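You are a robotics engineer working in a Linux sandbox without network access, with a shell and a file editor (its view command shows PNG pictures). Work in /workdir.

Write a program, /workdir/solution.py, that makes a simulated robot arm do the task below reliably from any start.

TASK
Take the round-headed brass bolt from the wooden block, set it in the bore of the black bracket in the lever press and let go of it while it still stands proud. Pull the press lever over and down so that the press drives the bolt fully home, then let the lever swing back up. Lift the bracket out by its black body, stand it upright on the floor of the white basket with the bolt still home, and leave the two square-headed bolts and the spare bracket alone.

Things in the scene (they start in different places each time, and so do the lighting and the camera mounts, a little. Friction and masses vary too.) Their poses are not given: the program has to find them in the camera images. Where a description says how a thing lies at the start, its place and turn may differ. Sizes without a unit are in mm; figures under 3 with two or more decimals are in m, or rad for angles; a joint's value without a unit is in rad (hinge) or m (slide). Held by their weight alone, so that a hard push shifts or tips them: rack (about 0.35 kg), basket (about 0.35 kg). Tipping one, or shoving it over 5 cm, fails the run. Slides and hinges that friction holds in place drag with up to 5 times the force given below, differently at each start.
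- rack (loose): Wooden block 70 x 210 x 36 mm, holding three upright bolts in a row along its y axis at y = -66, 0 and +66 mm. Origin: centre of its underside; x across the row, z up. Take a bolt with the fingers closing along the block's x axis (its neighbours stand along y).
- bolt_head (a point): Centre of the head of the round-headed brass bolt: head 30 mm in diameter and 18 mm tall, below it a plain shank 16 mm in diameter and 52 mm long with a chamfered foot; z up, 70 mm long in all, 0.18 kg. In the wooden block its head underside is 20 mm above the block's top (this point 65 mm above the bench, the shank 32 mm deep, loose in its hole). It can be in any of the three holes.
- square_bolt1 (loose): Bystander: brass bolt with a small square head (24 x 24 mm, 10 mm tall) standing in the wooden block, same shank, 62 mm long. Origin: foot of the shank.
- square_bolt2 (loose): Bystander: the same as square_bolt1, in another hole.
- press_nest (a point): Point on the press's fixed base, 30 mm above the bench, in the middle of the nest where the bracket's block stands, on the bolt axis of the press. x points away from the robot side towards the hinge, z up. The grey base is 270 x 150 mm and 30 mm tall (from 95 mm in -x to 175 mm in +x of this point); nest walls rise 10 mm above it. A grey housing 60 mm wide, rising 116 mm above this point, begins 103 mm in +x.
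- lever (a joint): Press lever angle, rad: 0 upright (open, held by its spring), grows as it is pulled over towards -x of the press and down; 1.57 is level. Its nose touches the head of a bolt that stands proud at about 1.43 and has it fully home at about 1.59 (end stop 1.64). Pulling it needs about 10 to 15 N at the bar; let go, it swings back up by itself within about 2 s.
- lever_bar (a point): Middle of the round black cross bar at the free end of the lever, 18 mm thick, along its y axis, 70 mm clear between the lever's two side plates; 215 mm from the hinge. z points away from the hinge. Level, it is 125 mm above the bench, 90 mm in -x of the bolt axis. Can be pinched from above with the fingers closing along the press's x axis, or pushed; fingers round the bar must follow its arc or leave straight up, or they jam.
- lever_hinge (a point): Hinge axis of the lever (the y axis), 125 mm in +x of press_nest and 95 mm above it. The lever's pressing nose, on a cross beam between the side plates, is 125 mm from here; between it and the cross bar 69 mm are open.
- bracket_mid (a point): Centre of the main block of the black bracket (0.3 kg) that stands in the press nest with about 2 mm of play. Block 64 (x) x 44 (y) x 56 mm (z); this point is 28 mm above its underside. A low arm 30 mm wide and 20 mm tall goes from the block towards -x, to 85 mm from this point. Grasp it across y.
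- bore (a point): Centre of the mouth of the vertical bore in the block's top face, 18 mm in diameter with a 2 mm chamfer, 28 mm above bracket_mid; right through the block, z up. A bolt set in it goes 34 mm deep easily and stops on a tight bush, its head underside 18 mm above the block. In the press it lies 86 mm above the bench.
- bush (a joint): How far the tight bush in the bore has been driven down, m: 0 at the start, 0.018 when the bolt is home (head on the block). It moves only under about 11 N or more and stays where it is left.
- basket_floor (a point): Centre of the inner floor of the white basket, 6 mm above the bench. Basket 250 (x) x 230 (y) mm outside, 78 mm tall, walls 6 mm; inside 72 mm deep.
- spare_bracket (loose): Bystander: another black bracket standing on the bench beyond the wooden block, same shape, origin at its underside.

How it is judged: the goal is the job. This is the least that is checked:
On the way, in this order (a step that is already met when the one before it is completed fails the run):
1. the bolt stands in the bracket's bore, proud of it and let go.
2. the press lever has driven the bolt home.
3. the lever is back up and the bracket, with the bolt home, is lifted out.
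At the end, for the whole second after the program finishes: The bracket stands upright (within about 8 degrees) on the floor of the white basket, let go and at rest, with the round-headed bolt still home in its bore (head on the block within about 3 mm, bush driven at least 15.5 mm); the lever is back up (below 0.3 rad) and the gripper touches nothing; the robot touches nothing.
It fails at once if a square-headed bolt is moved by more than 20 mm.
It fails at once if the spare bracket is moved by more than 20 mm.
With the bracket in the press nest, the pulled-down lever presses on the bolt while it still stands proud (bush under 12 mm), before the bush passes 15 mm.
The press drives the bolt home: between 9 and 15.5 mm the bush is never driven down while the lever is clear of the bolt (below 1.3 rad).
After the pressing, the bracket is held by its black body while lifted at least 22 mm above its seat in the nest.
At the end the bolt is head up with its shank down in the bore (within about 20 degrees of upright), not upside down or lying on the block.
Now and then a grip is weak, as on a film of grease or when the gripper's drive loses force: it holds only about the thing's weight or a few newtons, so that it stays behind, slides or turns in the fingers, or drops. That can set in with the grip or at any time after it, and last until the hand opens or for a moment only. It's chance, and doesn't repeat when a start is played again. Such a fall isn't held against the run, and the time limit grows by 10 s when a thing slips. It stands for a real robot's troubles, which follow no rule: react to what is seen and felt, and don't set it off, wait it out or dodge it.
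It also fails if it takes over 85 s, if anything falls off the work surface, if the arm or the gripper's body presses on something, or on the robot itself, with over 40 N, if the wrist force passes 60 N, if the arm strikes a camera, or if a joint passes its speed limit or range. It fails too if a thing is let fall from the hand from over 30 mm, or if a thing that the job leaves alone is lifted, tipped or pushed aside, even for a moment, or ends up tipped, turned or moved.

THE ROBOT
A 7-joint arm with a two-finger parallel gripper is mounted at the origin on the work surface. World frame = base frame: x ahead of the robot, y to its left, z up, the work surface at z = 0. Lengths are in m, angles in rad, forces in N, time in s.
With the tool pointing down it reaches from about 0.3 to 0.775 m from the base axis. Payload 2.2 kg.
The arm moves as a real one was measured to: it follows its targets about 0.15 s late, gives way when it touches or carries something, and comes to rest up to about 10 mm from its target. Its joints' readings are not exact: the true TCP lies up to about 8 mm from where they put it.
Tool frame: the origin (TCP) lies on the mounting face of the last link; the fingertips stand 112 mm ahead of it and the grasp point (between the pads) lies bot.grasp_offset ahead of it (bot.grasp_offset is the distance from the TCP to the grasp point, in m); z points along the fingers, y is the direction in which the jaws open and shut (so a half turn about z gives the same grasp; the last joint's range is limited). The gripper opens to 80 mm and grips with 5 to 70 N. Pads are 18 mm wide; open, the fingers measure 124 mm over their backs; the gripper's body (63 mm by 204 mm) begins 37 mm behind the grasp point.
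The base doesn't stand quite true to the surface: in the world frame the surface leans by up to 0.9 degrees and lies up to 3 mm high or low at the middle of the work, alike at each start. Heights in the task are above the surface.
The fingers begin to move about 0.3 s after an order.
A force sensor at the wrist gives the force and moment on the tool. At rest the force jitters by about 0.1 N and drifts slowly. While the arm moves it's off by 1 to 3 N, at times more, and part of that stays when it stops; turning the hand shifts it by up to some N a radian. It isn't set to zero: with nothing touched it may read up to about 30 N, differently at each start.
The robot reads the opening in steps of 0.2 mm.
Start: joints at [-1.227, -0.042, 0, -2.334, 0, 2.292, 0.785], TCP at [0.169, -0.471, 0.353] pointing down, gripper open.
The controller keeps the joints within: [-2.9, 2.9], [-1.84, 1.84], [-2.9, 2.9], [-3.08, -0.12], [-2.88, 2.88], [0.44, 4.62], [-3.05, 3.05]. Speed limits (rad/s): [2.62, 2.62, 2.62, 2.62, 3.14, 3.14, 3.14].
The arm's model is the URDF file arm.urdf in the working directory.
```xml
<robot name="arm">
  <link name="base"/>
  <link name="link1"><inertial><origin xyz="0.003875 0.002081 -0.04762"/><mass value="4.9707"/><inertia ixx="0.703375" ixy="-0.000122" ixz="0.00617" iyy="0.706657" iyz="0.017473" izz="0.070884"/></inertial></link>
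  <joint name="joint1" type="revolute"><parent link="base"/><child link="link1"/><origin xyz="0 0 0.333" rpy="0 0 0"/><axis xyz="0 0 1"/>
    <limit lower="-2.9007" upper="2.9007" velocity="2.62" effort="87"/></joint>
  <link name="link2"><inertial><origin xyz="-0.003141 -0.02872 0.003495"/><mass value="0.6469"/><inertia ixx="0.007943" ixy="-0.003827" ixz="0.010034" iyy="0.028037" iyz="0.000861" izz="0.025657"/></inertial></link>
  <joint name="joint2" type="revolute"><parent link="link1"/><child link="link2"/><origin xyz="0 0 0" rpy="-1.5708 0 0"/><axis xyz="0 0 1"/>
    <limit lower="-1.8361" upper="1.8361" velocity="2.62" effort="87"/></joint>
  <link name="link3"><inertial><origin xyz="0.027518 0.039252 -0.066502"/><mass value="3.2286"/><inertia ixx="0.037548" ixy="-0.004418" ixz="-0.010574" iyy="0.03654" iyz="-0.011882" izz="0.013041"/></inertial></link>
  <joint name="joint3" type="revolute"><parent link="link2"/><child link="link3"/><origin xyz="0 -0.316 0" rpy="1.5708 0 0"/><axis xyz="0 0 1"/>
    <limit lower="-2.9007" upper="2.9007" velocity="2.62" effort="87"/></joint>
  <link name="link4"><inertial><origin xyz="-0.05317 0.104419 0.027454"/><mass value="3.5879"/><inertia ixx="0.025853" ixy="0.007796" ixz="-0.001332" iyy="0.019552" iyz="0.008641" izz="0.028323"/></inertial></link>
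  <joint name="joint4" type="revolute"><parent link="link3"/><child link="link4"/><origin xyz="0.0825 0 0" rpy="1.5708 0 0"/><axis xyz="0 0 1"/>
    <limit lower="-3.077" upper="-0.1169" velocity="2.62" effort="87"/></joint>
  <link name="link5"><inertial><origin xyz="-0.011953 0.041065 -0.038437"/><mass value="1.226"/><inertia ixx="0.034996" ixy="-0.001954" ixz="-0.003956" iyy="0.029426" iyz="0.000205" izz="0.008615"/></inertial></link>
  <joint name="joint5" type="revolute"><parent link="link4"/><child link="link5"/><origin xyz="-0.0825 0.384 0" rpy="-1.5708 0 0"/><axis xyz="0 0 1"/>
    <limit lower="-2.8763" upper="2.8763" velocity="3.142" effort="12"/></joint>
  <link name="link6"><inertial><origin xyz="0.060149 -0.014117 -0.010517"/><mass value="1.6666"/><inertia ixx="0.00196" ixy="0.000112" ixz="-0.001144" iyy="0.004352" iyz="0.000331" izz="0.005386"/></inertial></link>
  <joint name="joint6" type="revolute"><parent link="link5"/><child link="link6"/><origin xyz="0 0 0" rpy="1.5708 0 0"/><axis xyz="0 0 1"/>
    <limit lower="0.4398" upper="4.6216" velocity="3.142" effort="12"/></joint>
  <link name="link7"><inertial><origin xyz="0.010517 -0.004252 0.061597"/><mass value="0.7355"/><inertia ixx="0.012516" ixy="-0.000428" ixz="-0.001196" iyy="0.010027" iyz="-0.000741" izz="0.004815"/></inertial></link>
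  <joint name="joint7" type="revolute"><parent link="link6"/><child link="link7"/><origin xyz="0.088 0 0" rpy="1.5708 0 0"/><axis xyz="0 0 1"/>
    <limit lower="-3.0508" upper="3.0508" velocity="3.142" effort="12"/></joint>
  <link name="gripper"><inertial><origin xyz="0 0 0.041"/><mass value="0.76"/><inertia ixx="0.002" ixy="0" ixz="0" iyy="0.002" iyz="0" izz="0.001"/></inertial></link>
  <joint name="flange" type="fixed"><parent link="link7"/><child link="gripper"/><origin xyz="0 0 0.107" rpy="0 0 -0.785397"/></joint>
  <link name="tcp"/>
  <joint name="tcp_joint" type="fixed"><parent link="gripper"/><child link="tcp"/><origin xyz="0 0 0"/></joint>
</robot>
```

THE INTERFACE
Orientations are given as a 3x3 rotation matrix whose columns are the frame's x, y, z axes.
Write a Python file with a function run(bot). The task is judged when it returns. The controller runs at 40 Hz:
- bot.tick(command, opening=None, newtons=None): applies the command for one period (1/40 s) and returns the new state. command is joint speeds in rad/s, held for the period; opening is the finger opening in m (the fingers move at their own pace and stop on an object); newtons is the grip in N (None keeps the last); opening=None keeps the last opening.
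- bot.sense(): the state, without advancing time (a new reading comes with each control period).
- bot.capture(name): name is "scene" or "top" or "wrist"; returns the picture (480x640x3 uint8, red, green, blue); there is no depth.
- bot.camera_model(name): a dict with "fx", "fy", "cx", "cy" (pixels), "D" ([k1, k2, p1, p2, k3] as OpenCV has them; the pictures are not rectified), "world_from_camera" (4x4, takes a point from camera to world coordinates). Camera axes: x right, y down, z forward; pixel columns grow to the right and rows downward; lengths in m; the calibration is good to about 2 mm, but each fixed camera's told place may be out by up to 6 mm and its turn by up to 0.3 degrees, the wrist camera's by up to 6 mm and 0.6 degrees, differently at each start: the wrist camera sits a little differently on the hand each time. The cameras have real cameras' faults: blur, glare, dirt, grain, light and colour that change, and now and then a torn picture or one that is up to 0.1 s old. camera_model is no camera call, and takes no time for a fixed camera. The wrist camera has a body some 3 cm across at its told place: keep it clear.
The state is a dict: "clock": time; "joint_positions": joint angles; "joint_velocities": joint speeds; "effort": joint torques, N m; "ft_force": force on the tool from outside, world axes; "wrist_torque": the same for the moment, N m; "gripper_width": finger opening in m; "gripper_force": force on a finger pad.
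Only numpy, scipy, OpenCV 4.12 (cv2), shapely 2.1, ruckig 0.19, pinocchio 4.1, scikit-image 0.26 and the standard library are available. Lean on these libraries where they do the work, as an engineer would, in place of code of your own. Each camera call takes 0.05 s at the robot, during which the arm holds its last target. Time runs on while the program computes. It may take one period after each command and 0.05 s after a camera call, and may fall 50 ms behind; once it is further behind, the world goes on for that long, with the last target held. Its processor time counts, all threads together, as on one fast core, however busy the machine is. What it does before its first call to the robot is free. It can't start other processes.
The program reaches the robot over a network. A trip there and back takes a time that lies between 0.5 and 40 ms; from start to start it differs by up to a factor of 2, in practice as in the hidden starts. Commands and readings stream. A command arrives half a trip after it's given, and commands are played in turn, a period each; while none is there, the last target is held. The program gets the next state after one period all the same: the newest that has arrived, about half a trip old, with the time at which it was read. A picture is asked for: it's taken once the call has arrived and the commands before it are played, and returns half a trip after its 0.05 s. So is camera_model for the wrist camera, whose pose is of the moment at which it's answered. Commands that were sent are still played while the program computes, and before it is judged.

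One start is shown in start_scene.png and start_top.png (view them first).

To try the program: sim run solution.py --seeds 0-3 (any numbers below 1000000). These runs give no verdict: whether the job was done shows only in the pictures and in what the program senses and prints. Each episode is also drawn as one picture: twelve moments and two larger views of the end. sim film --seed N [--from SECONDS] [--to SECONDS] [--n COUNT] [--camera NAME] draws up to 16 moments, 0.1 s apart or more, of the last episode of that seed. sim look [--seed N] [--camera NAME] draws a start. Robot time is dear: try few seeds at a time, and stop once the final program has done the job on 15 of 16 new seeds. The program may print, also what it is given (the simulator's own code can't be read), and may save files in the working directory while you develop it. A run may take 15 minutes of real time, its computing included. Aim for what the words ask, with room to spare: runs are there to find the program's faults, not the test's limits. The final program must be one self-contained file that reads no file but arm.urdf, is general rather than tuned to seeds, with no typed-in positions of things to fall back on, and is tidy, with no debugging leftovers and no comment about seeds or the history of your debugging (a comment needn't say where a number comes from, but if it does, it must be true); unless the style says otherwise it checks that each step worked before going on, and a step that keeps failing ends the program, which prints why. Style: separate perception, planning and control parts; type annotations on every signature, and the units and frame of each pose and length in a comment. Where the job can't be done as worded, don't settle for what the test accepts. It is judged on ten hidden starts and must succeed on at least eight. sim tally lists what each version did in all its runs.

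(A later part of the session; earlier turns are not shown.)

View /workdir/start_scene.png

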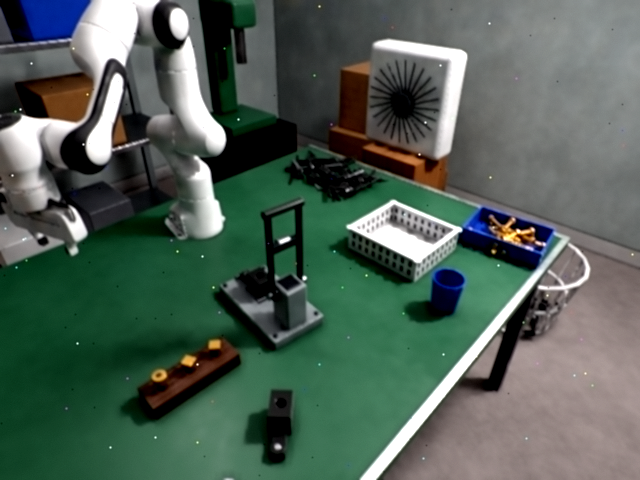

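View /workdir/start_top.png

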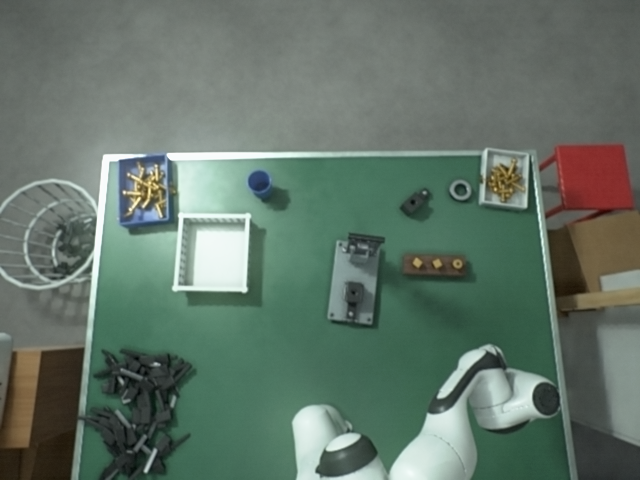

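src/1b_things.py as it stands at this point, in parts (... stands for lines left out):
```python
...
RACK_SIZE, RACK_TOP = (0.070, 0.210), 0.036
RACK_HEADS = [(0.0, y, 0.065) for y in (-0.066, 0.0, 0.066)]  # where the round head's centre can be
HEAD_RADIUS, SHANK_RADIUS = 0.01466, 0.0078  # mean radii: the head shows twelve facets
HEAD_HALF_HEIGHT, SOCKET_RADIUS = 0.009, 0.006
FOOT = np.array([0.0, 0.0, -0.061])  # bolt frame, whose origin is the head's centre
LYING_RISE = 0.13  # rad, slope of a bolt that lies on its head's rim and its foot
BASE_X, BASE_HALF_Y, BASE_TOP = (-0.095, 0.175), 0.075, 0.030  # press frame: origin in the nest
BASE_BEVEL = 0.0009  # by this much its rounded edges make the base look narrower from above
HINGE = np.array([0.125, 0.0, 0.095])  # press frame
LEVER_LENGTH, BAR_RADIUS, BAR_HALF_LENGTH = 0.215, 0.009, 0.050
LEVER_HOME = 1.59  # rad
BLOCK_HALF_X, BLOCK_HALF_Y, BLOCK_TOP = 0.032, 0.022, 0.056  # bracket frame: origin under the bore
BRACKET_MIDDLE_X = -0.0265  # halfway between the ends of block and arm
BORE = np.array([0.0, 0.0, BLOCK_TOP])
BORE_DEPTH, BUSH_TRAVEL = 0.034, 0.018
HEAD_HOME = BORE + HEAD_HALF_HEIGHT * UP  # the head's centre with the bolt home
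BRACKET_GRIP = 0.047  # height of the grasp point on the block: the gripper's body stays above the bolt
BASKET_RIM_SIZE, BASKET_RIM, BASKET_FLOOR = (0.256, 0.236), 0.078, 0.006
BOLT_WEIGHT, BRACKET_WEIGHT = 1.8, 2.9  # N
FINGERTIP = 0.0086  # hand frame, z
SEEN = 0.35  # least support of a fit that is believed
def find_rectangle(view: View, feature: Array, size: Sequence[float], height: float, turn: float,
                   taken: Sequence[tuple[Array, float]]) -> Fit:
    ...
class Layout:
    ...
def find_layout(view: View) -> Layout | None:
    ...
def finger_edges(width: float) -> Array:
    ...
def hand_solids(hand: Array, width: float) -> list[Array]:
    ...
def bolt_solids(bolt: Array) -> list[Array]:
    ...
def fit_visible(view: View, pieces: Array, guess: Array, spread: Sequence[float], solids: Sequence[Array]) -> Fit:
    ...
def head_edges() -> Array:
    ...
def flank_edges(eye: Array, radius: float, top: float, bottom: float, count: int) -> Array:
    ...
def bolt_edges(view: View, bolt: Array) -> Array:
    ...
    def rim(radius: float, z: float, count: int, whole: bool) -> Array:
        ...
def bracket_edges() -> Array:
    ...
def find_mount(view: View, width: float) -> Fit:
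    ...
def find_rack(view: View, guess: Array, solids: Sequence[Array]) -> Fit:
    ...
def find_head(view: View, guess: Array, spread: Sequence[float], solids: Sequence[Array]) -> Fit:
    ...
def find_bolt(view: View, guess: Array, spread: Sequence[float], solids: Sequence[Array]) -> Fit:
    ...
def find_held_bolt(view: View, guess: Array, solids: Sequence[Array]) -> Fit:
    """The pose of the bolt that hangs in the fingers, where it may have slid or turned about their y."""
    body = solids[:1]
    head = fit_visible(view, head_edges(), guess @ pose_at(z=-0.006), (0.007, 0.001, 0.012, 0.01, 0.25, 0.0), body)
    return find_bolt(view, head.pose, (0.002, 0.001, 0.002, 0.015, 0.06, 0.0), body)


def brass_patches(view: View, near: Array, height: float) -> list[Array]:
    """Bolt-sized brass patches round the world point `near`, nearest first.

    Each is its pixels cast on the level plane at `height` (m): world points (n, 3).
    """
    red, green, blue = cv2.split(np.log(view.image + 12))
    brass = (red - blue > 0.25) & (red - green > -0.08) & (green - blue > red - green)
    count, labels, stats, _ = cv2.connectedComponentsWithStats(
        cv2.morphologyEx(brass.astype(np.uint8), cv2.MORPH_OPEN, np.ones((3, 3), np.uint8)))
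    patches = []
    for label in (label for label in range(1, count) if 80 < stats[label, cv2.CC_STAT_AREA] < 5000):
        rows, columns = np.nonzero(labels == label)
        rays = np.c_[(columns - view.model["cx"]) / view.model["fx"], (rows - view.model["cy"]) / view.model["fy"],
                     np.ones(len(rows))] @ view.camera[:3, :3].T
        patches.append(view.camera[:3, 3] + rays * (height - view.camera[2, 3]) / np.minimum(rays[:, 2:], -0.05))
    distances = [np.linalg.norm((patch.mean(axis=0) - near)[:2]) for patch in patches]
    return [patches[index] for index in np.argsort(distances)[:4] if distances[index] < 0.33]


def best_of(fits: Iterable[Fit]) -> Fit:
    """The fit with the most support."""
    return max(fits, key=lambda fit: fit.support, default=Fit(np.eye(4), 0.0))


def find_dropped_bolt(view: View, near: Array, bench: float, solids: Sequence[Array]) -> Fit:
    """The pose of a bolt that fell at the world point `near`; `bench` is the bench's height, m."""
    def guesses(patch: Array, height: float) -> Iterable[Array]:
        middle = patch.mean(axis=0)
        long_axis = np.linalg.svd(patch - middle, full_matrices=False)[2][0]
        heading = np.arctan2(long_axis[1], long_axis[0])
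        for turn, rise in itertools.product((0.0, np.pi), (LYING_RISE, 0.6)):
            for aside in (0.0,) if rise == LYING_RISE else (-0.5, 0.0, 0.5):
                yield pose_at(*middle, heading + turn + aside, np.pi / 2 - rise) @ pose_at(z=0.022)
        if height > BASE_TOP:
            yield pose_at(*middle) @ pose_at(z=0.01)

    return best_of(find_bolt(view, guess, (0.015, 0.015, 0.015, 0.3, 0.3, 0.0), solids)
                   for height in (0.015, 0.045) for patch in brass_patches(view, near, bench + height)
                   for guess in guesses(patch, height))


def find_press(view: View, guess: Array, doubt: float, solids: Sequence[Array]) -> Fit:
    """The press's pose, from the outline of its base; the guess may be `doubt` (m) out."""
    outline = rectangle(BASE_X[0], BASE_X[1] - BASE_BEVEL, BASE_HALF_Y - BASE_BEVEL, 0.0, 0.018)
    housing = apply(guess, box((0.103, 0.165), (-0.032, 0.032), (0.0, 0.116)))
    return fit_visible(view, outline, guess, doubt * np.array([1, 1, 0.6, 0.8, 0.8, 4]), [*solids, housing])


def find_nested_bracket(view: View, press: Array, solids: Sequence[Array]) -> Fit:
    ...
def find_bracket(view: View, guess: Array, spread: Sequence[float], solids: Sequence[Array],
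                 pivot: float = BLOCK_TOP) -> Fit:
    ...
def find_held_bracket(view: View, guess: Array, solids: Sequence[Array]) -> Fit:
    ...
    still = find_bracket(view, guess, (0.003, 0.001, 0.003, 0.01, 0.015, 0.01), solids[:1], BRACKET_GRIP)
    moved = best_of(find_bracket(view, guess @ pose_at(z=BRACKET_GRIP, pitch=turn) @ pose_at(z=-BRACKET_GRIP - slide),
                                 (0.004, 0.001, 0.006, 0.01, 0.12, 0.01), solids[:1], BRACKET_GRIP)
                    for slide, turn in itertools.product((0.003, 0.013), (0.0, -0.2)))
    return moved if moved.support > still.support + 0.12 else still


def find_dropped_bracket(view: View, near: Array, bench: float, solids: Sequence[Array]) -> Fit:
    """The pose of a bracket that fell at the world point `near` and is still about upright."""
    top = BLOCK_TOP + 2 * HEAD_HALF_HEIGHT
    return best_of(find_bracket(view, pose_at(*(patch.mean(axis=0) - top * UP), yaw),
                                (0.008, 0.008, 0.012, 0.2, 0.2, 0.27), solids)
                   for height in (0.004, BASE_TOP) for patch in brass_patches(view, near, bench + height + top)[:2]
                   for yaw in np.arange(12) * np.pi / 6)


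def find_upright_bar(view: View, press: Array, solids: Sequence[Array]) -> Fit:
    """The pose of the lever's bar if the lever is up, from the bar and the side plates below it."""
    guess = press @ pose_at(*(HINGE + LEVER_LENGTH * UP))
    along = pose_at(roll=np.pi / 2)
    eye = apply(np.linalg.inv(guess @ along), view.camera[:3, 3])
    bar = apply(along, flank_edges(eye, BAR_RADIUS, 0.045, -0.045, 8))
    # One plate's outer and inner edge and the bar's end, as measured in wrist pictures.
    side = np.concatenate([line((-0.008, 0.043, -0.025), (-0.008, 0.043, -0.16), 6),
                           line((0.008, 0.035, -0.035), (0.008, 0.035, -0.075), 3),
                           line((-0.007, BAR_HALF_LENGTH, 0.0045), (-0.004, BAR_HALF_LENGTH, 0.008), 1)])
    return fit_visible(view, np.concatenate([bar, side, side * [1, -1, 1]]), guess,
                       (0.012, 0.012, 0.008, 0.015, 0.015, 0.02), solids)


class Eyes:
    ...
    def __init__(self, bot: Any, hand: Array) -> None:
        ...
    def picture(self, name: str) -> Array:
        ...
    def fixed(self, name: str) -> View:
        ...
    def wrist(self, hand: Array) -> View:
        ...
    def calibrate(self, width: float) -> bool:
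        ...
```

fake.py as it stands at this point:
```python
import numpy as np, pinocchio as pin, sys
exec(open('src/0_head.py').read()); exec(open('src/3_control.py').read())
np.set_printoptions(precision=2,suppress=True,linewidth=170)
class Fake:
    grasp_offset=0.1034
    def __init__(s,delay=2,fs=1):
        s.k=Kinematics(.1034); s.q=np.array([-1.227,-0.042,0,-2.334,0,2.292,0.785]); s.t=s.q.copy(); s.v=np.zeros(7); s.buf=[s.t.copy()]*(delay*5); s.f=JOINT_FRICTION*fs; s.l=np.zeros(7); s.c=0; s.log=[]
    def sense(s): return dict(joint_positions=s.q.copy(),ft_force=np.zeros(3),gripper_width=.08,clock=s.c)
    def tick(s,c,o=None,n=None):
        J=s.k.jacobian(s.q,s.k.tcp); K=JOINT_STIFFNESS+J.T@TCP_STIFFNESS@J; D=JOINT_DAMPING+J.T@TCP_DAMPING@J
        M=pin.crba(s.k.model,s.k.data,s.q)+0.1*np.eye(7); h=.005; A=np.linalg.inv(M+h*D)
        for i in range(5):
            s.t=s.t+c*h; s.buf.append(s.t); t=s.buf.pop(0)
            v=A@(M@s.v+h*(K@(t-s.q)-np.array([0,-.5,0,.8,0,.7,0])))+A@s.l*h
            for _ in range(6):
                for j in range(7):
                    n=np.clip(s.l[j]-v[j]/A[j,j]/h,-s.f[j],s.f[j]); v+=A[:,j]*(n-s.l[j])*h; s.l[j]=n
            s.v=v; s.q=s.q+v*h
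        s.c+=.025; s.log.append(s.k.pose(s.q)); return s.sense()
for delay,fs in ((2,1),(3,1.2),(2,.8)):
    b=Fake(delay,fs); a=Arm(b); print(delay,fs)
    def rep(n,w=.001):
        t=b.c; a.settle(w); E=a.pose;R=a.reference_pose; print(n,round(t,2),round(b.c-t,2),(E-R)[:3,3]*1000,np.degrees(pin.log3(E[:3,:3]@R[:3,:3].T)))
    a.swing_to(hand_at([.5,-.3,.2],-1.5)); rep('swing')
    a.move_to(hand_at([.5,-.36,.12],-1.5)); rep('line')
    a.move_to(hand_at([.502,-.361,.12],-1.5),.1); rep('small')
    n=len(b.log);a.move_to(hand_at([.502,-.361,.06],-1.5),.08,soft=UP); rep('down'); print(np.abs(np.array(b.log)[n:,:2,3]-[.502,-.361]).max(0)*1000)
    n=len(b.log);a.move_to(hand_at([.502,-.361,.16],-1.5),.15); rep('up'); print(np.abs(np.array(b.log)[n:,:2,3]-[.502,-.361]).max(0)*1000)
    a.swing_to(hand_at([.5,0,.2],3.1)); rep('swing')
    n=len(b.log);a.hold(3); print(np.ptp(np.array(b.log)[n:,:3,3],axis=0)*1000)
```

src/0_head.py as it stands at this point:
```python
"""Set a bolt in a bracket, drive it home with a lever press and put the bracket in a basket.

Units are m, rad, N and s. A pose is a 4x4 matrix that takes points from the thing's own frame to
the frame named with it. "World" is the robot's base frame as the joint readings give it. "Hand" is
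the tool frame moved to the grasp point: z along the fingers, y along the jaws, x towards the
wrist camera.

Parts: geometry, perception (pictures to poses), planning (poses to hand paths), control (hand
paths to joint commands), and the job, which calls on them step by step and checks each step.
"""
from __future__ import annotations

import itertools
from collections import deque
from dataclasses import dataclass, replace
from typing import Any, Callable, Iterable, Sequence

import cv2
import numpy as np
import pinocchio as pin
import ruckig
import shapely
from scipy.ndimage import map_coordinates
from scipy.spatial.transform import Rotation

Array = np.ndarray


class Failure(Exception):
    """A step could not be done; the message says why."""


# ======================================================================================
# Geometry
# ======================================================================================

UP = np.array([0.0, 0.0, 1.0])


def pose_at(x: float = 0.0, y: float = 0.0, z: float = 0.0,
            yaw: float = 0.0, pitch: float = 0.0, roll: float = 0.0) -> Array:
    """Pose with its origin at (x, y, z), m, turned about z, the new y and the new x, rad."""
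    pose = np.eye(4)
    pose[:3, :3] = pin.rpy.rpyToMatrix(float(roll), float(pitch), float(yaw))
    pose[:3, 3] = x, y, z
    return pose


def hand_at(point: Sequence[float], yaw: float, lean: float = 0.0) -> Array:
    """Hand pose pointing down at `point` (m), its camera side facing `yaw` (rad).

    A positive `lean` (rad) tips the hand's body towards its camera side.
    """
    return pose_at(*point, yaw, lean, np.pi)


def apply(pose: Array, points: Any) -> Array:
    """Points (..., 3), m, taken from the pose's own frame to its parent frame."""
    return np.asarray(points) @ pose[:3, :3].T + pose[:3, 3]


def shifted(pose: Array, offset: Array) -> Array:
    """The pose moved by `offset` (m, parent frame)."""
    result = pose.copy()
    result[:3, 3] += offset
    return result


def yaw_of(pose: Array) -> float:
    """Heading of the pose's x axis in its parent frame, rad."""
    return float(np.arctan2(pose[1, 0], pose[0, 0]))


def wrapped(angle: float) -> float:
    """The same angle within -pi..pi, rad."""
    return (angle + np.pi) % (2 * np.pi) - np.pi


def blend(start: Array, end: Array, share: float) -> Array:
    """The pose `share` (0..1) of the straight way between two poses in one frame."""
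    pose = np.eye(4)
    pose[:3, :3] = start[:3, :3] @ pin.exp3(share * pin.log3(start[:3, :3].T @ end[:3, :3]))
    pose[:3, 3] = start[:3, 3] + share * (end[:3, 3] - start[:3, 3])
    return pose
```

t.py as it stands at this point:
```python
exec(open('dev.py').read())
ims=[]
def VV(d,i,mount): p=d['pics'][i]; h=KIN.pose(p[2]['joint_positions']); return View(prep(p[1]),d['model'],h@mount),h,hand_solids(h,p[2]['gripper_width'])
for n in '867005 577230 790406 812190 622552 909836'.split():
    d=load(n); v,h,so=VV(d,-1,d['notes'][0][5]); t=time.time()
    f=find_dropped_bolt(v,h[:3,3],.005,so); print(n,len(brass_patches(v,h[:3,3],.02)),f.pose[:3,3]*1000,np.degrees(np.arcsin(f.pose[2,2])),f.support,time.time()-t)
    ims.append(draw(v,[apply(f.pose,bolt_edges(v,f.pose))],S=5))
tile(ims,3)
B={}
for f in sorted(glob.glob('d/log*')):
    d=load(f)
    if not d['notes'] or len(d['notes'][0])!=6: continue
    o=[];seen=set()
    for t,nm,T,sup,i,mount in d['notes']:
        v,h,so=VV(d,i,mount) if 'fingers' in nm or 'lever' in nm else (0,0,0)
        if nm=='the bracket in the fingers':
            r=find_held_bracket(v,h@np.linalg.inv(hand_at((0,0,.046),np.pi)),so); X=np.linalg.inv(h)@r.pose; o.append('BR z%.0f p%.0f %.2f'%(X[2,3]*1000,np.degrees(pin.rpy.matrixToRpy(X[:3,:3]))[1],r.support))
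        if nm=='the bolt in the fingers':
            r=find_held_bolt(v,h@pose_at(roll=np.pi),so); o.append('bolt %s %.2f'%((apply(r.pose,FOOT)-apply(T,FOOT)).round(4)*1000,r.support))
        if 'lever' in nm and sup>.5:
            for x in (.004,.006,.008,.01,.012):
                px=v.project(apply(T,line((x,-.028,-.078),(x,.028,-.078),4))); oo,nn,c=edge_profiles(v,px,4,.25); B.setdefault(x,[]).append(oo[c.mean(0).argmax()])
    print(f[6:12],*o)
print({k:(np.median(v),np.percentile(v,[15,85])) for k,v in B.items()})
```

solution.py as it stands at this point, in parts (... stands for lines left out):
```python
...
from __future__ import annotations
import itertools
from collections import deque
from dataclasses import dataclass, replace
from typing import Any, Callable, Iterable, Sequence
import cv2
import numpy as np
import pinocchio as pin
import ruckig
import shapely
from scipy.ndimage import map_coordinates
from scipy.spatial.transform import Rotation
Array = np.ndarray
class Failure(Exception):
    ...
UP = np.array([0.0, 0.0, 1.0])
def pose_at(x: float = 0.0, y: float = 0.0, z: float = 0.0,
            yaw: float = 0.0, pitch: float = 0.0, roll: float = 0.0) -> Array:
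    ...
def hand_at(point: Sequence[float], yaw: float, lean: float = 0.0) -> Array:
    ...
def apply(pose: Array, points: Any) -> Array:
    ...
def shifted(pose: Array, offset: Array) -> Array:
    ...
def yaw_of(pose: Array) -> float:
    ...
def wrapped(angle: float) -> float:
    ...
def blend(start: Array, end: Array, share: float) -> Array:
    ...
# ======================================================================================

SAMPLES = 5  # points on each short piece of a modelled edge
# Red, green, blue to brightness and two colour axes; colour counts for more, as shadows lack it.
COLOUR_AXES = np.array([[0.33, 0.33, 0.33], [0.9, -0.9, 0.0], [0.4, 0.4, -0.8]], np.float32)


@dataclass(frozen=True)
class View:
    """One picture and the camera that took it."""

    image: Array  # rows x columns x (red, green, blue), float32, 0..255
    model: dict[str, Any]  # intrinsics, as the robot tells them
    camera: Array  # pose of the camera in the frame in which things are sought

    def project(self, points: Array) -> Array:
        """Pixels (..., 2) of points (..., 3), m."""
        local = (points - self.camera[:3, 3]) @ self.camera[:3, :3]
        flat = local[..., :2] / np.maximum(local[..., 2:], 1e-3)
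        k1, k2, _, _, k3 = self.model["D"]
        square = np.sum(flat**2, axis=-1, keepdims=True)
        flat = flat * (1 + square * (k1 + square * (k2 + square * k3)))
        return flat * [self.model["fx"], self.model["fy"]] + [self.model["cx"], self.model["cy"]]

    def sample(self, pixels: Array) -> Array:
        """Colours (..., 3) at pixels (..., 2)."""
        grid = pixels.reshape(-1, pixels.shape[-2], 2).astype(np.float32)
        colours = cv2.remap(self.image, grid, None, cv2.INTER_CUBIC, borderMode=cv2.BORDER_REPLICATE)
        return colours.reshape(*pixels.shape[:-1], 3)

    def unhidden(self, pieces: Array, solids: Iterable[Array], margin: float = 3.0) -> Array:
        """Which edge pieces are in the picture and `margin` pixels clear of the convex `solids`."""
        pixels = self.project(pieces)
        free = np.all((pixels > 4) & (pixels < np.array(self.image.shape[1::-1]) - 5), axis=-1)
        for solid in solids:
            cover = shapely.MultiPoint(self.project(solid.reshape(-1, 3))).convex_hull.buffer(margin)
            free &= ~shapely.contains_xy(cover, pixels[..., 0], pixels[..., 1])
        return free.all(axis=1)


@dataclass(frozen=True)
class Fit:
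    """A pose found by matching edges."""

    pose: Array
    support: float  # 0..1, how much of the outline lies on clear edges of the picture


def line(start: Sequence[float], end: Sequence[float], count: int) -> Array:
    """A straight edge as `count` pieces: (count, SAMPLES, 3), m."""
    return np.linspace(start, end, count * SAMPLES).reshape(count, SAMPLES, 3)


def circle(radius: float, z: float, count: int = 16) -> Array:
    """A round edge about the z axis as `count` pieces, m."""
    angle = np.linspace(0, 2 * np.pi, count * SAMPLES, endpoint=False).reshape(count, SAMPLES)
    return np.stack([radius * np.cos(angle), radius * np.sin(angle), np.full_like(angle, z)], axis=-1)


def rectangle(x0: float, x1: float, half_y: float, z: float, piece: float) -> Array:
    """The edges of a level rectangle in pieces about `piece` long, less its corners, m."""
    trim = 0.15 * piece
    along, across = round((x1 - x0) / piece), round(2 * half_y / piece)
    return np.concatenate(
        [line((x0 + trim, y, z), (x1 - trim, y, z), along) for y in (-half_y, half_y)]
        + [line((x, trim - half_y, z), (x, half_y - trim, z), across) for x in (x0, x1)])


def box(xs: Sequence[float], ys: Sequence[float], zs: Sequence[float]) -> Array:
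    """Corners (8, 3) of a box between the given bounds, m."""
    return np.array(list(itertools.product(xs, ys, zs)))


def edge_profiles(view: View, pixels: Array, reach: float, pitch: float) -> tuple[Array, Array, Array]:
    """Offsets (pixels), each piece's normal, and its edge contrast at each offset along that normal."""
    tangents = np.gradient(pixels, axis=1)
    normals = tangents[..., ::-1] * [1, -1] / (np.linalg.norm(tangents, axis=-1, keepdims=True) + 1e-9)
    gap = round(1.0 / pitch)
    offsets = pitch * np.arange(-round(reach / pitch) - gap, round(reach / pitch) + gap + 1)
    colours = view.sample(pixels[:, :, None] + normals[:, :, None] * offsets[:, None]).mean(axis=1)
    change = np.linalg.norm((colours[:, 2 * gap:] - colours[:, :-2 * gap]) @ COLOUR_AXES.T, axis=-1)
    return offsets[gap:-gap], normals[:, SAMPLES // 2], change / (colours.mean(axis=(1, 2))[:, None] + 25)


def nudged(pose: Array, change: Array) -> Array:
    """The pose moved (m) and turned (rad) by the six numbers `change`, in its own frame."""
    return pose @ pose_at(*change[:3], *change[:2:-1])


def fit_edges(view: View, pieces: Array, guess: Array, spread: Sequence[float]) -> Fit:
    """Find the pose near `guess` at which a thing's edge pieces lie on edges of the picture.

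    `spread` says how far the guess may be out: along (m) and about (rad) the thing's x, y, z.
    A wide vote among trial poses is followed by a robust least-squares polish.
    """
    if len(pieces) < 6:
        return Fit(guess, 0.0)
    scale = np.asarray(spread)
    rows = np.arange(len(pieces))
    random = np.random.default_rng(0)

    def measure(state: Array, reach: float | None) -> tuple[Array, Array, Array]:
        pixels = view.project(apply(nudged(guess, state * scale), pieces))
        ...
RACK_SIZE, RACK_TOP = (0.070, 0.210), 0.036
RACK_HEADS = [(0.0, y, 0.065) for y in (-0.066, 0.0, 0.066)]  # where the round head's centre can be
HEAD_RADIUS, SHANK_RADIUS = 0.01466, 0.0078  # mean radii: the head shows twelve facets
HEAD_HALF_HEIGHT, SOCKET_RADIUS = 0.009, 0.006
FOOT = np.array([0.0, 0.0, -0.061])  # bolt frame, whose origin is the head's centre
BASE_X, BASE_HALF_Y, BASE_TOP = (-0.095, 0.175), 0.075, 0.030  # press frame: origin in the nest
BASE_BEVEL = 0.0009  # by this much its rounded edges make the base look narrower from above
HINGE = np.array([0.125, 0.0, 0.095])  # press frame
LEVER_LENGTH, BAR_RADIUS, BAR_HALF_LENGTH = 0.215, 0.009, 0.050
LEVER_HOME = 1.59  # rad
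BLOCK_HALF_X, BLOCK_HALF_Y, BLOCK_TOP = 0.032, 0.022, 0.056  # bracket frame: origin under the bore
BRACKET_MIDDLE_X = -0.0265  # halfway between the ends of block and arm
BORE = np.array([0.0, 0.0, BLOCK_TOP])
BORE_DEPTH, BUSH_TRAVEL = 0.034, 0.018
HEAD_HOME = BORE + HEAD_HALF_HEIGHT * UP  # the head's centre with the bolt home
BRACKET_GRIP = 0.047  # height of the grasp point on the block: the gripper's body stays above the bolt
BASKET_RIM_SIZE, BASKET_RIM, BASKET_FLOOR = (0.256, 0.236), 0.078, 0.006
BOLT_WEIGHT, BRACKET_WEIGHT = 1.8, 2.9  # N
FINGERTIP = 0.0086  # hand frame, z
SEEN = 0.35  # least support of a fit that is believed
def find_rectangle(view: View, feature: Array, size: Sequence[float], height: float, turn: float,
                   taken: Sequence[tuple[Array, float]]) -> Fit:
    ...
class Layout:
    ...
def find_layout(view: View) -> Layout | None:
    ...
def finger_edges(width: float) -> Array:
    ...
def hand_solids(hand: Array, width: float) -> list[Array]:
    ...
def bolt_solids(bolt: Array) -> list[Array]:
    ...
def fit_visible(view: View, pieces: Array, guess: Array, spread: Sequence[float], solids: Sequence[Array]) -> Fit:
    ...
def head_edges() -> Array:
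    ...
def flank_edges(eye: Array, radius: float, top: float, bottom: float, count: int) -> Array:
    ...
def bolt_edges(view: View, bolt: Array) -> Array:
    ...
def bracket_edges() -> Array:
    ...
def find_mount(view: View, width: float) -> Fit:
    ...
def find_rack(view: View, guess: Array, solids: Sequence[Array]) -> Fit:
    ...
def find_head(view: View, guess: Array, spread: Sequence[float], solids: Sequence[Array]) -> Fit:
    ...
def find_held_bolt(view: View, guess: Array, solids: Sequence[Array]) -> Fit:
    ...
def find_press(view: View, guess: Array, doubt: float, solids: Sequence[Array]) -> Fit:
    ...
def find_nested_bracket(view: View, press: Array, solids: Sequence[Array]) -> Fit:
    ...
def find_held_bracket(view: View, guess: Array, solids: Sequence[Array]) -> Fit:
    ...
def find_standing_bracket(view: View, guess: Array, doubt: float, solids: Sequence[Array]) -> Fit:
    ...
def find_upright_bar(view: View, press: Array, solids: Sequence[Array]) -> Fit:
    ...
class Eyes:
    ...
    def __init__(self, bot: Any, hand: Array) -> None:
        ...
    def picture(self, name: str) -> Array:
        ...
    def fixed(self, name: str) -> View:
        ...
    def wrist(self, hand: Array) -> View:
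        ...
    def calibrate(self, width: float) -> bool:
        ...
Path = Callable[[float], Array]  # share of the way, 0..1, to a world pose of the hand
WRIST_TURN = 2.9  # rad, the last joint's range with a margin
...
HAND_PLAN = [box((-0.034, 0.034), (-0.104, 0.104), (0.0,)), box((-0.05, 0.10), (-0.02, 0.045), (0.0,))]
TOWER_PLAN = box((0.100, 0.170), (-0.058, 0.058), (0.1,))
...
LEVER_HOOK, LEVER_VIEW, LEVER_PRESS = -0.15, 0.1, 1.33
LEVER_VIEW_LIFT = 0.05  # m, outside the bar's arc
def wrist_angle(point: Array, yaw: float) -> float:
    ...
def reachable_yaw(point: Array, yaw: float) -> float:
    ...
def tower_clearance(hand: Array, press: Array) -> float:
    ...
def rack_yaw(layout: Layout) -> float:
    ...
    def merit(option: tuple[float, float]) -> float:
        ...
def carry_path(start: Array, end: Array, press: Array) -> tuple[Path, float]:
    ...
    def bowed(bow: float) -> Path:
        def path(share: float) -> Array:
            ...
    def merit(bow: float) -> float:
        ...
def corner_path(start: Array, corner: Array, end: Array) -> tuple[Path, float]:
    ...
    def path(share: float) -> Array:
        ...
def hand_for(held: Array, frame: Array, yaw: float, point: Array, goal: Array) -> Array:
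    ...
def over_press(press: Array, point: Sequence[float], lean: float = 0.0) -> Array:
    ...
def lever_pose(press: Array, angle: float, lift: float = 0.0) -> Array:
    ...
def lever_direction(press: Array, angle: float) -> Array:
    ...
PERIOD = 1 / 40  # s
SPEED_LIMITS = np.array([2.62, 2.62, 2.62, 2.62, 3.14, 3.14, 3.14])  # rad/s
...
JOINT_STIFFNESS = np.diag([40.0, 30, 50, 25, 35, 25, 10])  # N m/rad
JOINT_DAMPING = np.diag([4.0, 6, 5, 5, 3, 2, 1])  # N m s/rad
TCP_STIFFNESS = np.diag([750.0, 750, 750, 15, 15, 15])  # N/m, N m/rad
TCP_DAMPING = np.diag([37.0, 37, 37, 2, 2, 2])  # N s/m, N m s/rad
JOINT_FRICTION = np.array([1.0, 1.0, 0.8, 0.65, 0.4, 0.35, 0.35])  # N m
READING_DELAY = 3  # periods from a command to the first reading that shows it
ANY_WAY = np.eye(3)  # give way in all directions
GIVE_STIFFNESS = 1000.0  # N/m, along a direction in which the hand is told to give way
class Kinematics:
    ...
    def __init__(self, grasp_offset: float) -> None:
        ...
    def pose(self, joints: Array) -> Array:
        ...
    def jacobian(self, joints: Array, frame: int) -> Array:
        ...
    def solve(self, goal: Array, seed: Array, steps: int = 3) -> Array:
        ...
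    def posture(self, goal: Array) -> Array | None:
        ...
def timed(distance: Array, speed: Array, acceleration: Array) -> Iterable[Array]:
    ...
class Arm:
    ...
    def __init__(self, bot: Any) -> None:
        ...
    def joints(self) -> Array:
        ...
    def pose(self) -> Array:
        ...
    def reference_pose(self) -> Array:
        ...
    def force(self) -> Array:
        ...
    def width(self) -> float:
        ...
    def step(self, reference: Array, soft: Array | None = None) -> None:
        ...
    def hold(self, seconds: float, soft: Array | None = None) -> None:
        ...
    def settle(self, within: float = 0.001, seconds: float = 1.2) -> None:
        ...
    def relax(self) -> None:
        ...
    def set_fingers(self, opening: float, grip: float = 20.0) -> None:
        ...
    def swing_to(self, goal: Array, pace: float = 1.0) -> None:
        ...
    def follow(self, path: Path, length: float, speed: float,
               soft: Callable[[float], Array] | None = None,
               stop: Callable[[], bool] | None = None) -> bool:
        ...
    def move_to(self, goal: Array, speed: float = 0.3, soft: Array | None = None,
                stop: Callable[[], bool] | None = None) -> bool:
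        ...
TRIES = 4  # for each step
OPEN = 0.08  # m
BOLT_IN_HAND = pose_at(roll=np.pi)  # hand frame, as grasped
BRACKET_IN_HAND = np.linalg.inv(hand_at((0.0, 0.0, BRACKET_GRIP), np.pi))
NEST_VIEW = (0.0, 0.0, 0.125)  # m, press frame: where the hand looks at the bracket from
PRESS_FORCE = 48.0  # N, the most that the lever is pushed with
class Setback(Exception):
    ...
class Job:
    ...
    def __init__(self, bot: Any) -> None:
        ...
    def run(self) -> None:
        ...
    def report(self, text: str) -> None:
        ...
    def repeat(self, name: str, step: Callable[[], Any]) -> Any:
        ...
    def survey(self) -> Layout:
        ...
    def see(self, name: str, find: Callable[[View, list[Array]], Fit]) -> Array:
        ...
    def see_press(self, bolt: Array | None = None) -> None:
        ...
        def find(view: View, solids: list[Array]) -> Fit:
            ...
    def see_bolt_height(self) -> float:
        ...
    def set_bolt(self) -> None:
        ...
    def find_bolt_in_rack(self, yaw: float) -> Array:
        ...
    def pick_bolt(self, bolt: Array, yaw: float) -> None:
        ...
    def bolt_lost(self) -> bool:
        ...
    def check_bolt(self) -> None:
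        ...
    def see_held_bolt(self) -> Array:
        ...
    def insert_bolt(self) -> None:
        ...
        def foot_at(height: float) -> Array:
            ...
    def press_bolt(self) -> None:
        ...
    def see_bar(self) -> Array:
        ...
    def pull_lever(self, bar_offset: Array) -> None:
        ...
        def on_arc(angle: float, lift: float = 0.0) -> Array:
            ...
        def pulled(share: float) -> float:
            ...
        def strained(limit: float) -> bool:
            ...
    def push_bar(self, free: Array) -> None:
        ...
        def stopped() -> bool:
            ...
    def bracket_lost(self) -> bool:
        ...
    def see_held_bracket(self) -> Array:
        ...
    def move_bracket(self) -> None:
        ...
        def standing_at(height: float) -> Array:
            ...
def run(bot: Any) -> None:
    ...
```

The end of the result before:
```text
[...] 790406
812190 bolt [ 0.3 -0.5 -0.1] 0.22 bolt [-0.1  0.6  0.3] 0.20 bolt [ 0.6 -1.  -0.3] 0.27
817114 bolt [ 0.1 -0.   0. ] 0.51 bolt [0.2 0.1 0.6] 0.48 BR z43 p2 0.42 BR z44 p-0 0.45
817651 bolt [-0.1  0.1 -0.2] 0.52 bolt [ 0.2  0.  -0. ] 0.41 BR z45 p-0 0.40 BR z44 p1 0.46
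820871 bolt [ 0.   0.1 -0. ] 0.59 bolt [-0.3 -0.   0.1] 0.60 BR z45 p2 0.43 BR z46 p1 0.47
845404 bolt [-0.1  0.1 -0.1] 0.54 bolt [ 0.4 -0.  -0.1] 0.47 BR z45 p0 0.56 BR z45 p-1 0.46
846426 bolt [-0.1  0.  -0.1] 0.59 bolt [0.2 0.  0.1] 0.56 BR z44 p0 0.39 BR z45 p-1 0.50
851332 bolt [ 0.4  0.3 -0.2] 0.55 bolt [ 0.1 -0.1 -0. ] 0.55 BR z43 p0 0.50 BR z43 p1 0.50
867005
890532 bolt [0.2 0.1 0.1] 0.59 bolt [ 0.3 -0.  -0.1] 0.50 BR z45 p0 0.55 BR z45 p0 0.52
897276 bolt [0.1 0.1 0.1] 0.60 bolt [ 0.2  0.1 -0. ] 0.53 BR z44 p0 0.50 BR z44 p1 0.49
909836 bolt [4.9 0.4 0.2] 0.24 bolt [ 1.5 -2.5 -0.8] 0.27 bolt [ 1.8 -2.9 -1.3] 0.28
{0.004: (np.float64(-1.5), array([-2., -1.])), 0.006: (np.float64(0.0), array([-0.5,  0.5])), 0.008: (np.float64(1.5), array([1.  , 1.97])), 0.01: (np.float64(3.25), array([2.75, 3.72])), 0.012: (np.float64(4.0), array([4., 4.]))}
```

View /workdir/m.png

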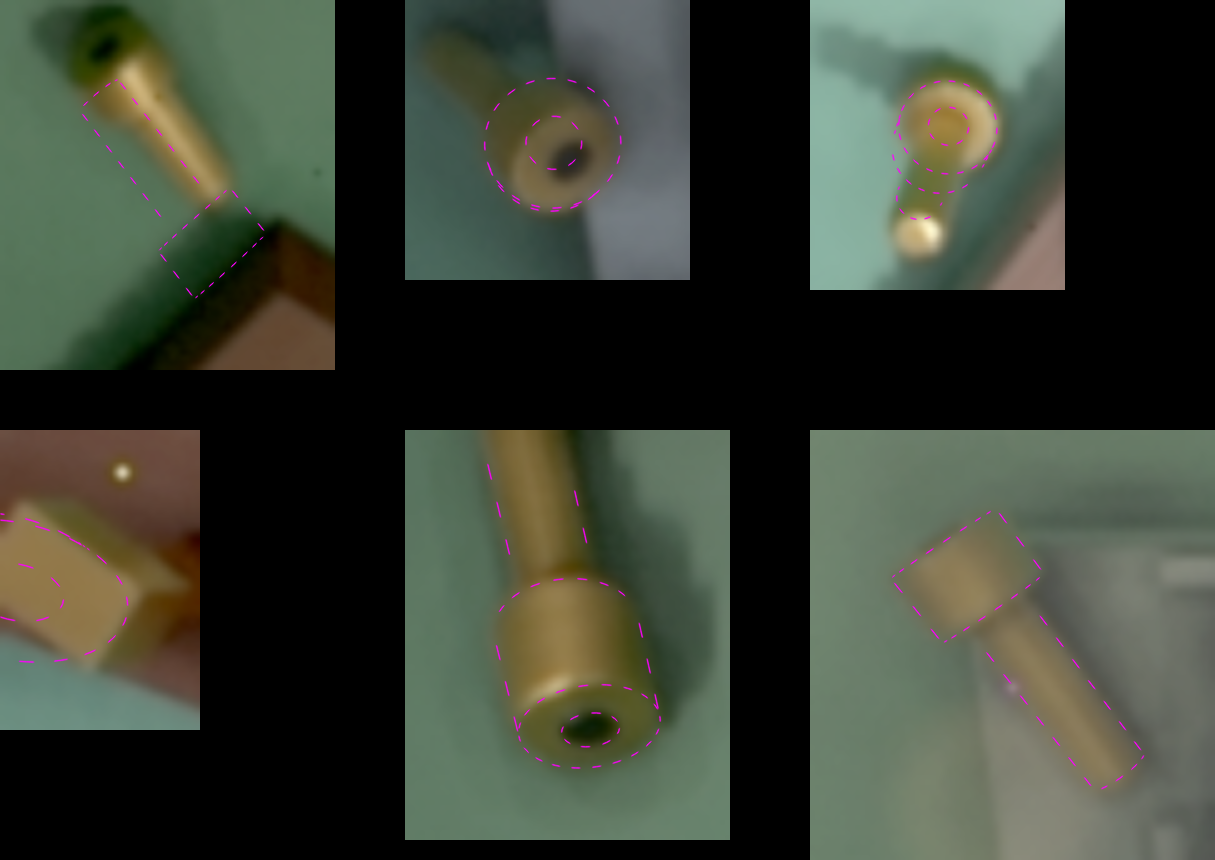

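```bash
cd /workdir; python - <<'E'
s=open('src/1b_things.py').read()
a=s.index("def brass_patches"); b=s.index("def best_of")
s=s[:a]+'''@dataclass(frozen=True)
class Patch:
    """A brass-coloured patch of a wrist picture, as sight lines through it and its surroundings."""

    eye: Array  # m, world
    rays: Array  # (n, 3), world
    brass: Array  # (n,), which rays see the patch

    def middle(self, height: float) -> Array:
        """World point (m) where the sight line through its middle is `height` (m) up."""
        ray = self.rays[self.brass].mean(axis=0)
        return self.eye + ray * (height - self.eye[2]) / min(ray[2], -0.05)

    def overlap(self, heads: Array, axes: Array) -> Array:
        """Shared over joint area of the patch and of bolts with these world head centres (m) and axes, (k, 3)."""
        origins = self.eye - heads
        origin_z, ray_z = np.sum(origins * axes, axis=1, keepdims=True), axes @ self.rays.T + 1e-9
        square = np.sum(self.rays**2, axis=1) - ray_z**2 + 1e-9
        nearest = (origin_z * ray_z - origins @ self.rays.T) / square
        gap = np.sum(origins**2, axis=1, keepdims=True) - origin_z**2 - square * nearest**2
        hit = np.zeros(gap.shape, bool)
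        for radius, bottom in ((HEAD_RADIUS, -HEAD_HALF_HEIGHT), (SHANK_RADIUS, FOOT[2])):
            middle, half = origin_z + nearest * ray_z, np.abs(ray_z) * np.sqrt(np.maximum(radius**2 - gap, 0) / square)
            hit |= (gap < radius**2) & (middle + half > bottom) & (middle - half < HEAD_HALF_HEIGHT)
        return (hit & self.brass).sum(axis=1) / (hit | self.brass).sum(axis=1)


def brass_patches(view: View) -> list[Patch]:
    """The bolt-sized brass patches of a wrist view."""
    red, green, blue = cv2.split(np.log(view.image + 12))
    brass = ((np.minimum(red, green) - blue > 0.22) & (green - blue > red - green)).astype(np.uint8)
    for operation, size in ((cv2.MORPH_OPEN, 3), (cv2.MORPH_CLOSE, 7)):
        brass = cv2.morphologyEx(brass, operation, cv2.getStructuringElement(cv2.MORPH_ELLIPSE, (size, size)))
    _, labels, stats, _ = cv2.connectedComponentsWithStats(brass)
    patches = []
    for label, (left, top, width, height, area) in enumerate(stats):
        if label and 120 < area < 9000:
            border = max(width, height) // 3
            columns, rows = (grid.ravel() for grid in np.meshgrid(*(
                np.linspace(max(0, start - border), min(limit - 1, start + size + border), 36).astype(int)
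                for start, size, limit in ((left, width, labels.shape[1]), (top, height, labels.shape[0])))))
            rays = np.c_[(columns - view.model["cx"]) / view.model["fx"], (rows - view.model["cy"]) / view.model["fy"],
                         np.ones(len(rows))] @ view.camera[:3, :3].T
            patches.append(Patch(view.camera[:3, 3], rays, labels[rows, columns] == label))
    return patches


def nearest_patches(view: View, near: Array, reach: float, others: Sequence[Array]) -> list[Patch]:
    """Up to three brass patches within `reach` (m) of the world point `near`, less those at the points `others`."""
    def distance(patch: Patch, point: Array) -> float:
        return float(np.linalg.norm(patch.middle(point[2]) - point))

    patches = [patch for patch in brass_patches(view)
               if distance(patch, near) < reach and all(distance(patch, other) > 0.02 for other in others)]
    return sorted(patches, key=lambda patch: distance(patch, near))[:3]


'''+s[b:]
a=s.index("def find_dropped_bolt"); b=s.index("def find_press")
s=s[:a]+'''def match_silhouette(patch: Patch, heights: Sequence[float], rises: Sequence[float]) -> Fit:
    """The bolt that best covers a patch, its head's height (m) and its slope (rad) within these bounds."""
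    def bolts(values: Array) -> tuple[Array, Array]:
        x, y, z, heading, rise = values.reshape(5, -1)
        heads = np.array([patch.middle(height) for height in z]) + np.c_[x, y, np.zeros(len(z))]
        return heads, np.c_[np.cos(rise) * np.cos(heading), np.cos(rise) * np.sin(heading), np.sin(rise)]

    result = differential_evolution(
        lambda values: -patch.overlap(*bolts(values)), [(-0.04, 0.04), (-0.04, 0.04), heights, (-4.0, 4.0), rises],
        popsize=12, maxiter=35, tol=0.0, rng=0, polish=False, vectorized=True, updating="deferred")
    return Fit(pose_at(*bolts(result.x)[0][0], result.x[3], np.pi / 2 - result.x[4]), -result.fun)


def find_loose_bolt(view: View, patches: Sequence[Patch], bench: float) -> Fit:
    """The pose of a dropped bolt, from its silhouette among `patches`; `bench` is the bench's height, m.

    Lying flat on the bench or on the press's base is preferred to leaning or standing.
    """
    for patch in patches:
        flat = best_of(match_silhouette(patch, bench + level + HEAD_RADIUS + np.array([-0.006, 0.003]),
                                        (LYING_RISE - 0.03, LYING_RISE + 0.03)) for level in (0.0, BASE_TOP))
        anyhow = best_of(match_silhouette(patch, (bench + low, bench + 0.1), rises)
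                         for low, rises in ((0.02, (0.0, np.pi / 2)), (0.005, (-np.pi / 2, 0.0))))
        fit = anyhow if anyhow.support > flat.support + 0.07 else flat
        if fit.support > 0.62:
            return fit
    return Fit(np.eye(4), 0.0)


'''+s[b:]
s=s.replace("def find_loose_bolt(view: View, patches","def find_loose_bolt(patches")
a=s.index("def find_dropped_bracket"); b=s.index("def find_upright_bar")
s=s[:a]+'''def find_loose_bracket(view: View, patches: Sequence[Patch], bench: float, solids: Sequence[Array]) -> Fit:
    """The pose of a dropped bracket that is still about upright, its bolt's head being one of the `patches`."""
    return best_of(find_bracket(view, pose_at(*(patch.middle(bench + level + HEAD_HOME[2]) - HEAD_HOME), yaw),
                                (0.008, 0.008, 0.012, 0.2, 0.2, 0.27), solids)
                   for level in (0.002, BASE_TOP) for patch in patches[:2] for yaw in np.arange(12) * np.pi / 6)


'''+s[b:]
s=s.replace('''    # One plate's outer and inner edge and the bar's end, as measured in wrist pictures.
''','''    # One plate's outer and inner edge, the bar's end and half the cross beam, as measured in wrist pictures.
''').replace('''(-0.004, BAR_HALF_LENGTH, 0.008), 1)])''','''(-0.004, BAR_HALF_LENGTH, 0.008), 1),
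                           line((0.006, 0.002, -0.078), (0.006, 0.030, -0.078), 4)])''').replace("(0.012, 0.012, 0.008, 0.015, 0.015, 0.02)","(0.010, 0.012, 0.007, 0.015, 0.015, 0.02)")
open('src/1b_things.py','w').write(s)
s=open('src/0_head.py').read()
s=s.replace("from scipy.ndimage import map_coordinates\nfrom scipy.spatial.transform import Rotation\n","from scipy.optimize import differential_evolution\n")
open('src/0_head.py','w').write(s)
E
cat > t.py <<'E'
exec(open('dev.py').read())
ims=[]
def VV(d,i,mount): p=d['pics'][i]; h=KIN.pose(p[2]['joint_positions']); return View(prep(p[1]),d['model'],h@mount),h,hand_solids(h,p[2]['gripper_width'])
for n in '867005 577230 790406 812190 622552 909836'.split():
    d=load(n); v,h,so=VV(d,-1,d['notes'][0][5]); t=time.time(); rack=d['notes'][0][2]
    P=nearest_patches(v,np.r_[h[:2,3],.03],.35,apply(rack,RACK_HEADS))
    f=find_loose_bolt(P,rack[2,3]); print(n,len(P),f.pose[:3,3]*1000,np.degrees(np.arcsin(f.pose[2,2])),f.support,time.time()-t)
    g=find_bolt(v,f.pose,(.004,.004,.004,.08,.08,0),so); print('    ',g.pose[:3,3]*1000,np.degrees(np.arcsin(g.pose[2,2])),g.support)
    if f.support: ims.append(draw(v,[apply(f.pose,bolt_edges(v,f.pose)),apply(g.pose,bolt_edges(v,g.pose))],S=5))
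tile(ims,3)
for f in sorted(glob.glob('d/log*')):
    d=load(f); o=[]
    if not d['notes'] or len(d['notes'][0])!=6: continue
    for t,nm,T,sup,i,mount in d['notes']:
        if nm=='press': press=T
        if 'lever' in nm:
            v,h,so=VV(d,i,mount); r=find_upright_bar(v,press,so); o.append('%s %.2f'%(((np.linalg.inv(press)@r.pose)[:3,3]-[.125,0,.31])*1000,r.support))
        if 'basket' in nm:
            v,h,so=VV(d,i,mount); t=time.time(); r=find_loose_bracket(v,nearest_patches(v,T[:3,3]+[0,0,.06],.3,[]),.008,so); o.append('loose %s %.0f %.2f %.1fs'%((r.pose-T)[:3,3]*1000,np.degrees(yaw_of(r.pose)-yaw_of(T)),r.support,time.time()-t))
    if o: print(f[6:12],*o)
E
OMP_NUM_THREADS=1 python t.py
```

View /workdir/m.png

```text
867005 3 [ 450.39 -289.74   51.86] 9.15231494558059 0.8883495145631068 1.701965570449829
     [ 449.32 -291.74   49.78] 12.06993057407252 0.23817409635176287
577230 2 [548.72  -8.79  42.65] 46.965767110171164 0.9 0.893507719039917
     [546.79  -8.12  46.04] 45.669026903458146 0.4916225112612489
790406 1 [ 438.47 -413.91   22.29] 8.3833079924617 0.8820960698689956 0.8302266597747803
     [ 438.43 -413.33   19.75] 12.357438957582296 0.29294209765113416
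812190 2 [657.2  234.25  24.59] 6.054419445207095 0.8434782608695652 1.6676361560821533
     [659.94 235.27  24.73] 9.475465982096937 0.2815632661932262
622552 2 [271.61 -11.81  50.54] 6.508283580849713 0.9281045751633987 0.8729667663574219
     [271.04 -11.67  47.88] 4.000149079074883 0.362831798538369
909836 1 [504.61 -88.97  51.49] 8.893498623047172 0.9294117647058824 0.8462934494018555
     [505.05 -90.63  46.47] 5.481771262656533 0.47018569004600386
539167 [-4.27  3.93  5.12] 0.81 [-4.53  3.81  4.86] 0.81 loose [-0.13  1.9  -0.64] 1 0.65 1.4s
578923 [1.21 3.9  2.22] 0.63 [1.13 3.48 1.68] 0.65 loose [-0.12 -0.32  0.05] -0 0.74 1.4s
617740 [ 1.89 -0.16  1.32] 0.69 [1.34 0.13 1.97] 0.65 loose [-0.24  0.34 -0.05] 0 0.79 1.4s
642818 [ 2.19 -3.    2.03] 0.61 [ 2.87 -3.58  2.27] 0.68 loose [-0.07 -0.12 -0.02] 0 0.74 1.4s
676506 [ 4.76 -0.54  3.11] 0.62 [ 5.66 -0.83  2.45] 0.59 loose [-0.15  0.12 -0.08] 0 0.83 1.4s
682563 [-1.14 -0.28  2.33] 0.70 [-1.32  0.01  2.07] 0.72 loose [-0.13 -0.11 -0.03] 0 0.78 1.4s
702459 [ 1.58 -6.17  4.07] 0.67 [ 1.05 -6.18  3.9 ] 0.68 loose [-0.21 -0.08 -0.04] 0 0.79 1.4s
702955 [-0.35 -5.52  4.08] 0.69 [-1.02 -5.88  3.54] 0.72
756450 [-0.27 -2.27  2.3 ] 0.65 [-0.92 -2.53  1.76] 0.64 loose [-0.13 -0.17 -0.05] -0 0.78 1.4s
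785282 [2.18 2.32 2.22] 0.66 [1.23 2.12 2.01] 0.67 loose [-0.16  0.34 -0.24] 0 0.77 1.4s
817114 [ 0.27 -4.57  3.13] 0.67 [-0.32 -4.64  2.81] 0.69 loose [-0.16 -0.08 -0.02] 0 0.78 1.4s
817651 [2.84 0.93 2.77] 0.69 [2.34 0.54 2.43] 0.67 loose [-0.16 -0.09 -0.01] 0 0.75 1.4s
820871 [-0.55 -7.08  6.22] 0.66 [-0.94 -7.43  5.62] 0.68 loose [-0.17  0.11 -0.15] 0 0.73 2.8s
845404 [ 2.78 -3.75  1.18] 0.70 [ 1.87 -4.07  0.88] 0.71 loose [-0.17 -0.11 -0.08] 0 0.78 1.4s
846426 [ 4.3  -2.44  2.47] 0.66 [ 3.73 -3.01  1.73] 0.70 loose [-0.14 -0.09 -0.09] 0 0.72 1.4s
851332 [ 2.81 -4.99  1.32] 0.67 [ 2.87 -5.28  1.04] 0.60 loose [-0.15 -0.08 -0.02] 0 0.79 1.4s
890532 [ 2.07 -1.97  1.06] 0.67 [ 1.68 -1.98  0.84] 0.66 loose [-0.16 -0.2  -0.14] -0 0.76 1.4s
897276 [ 2.95 -7.83  1.76] 0.70 [ 2.32 -7.39  1.12] 0.66 loose [ 53.03 264.65  16.78] -35 0.31 1.2s
```

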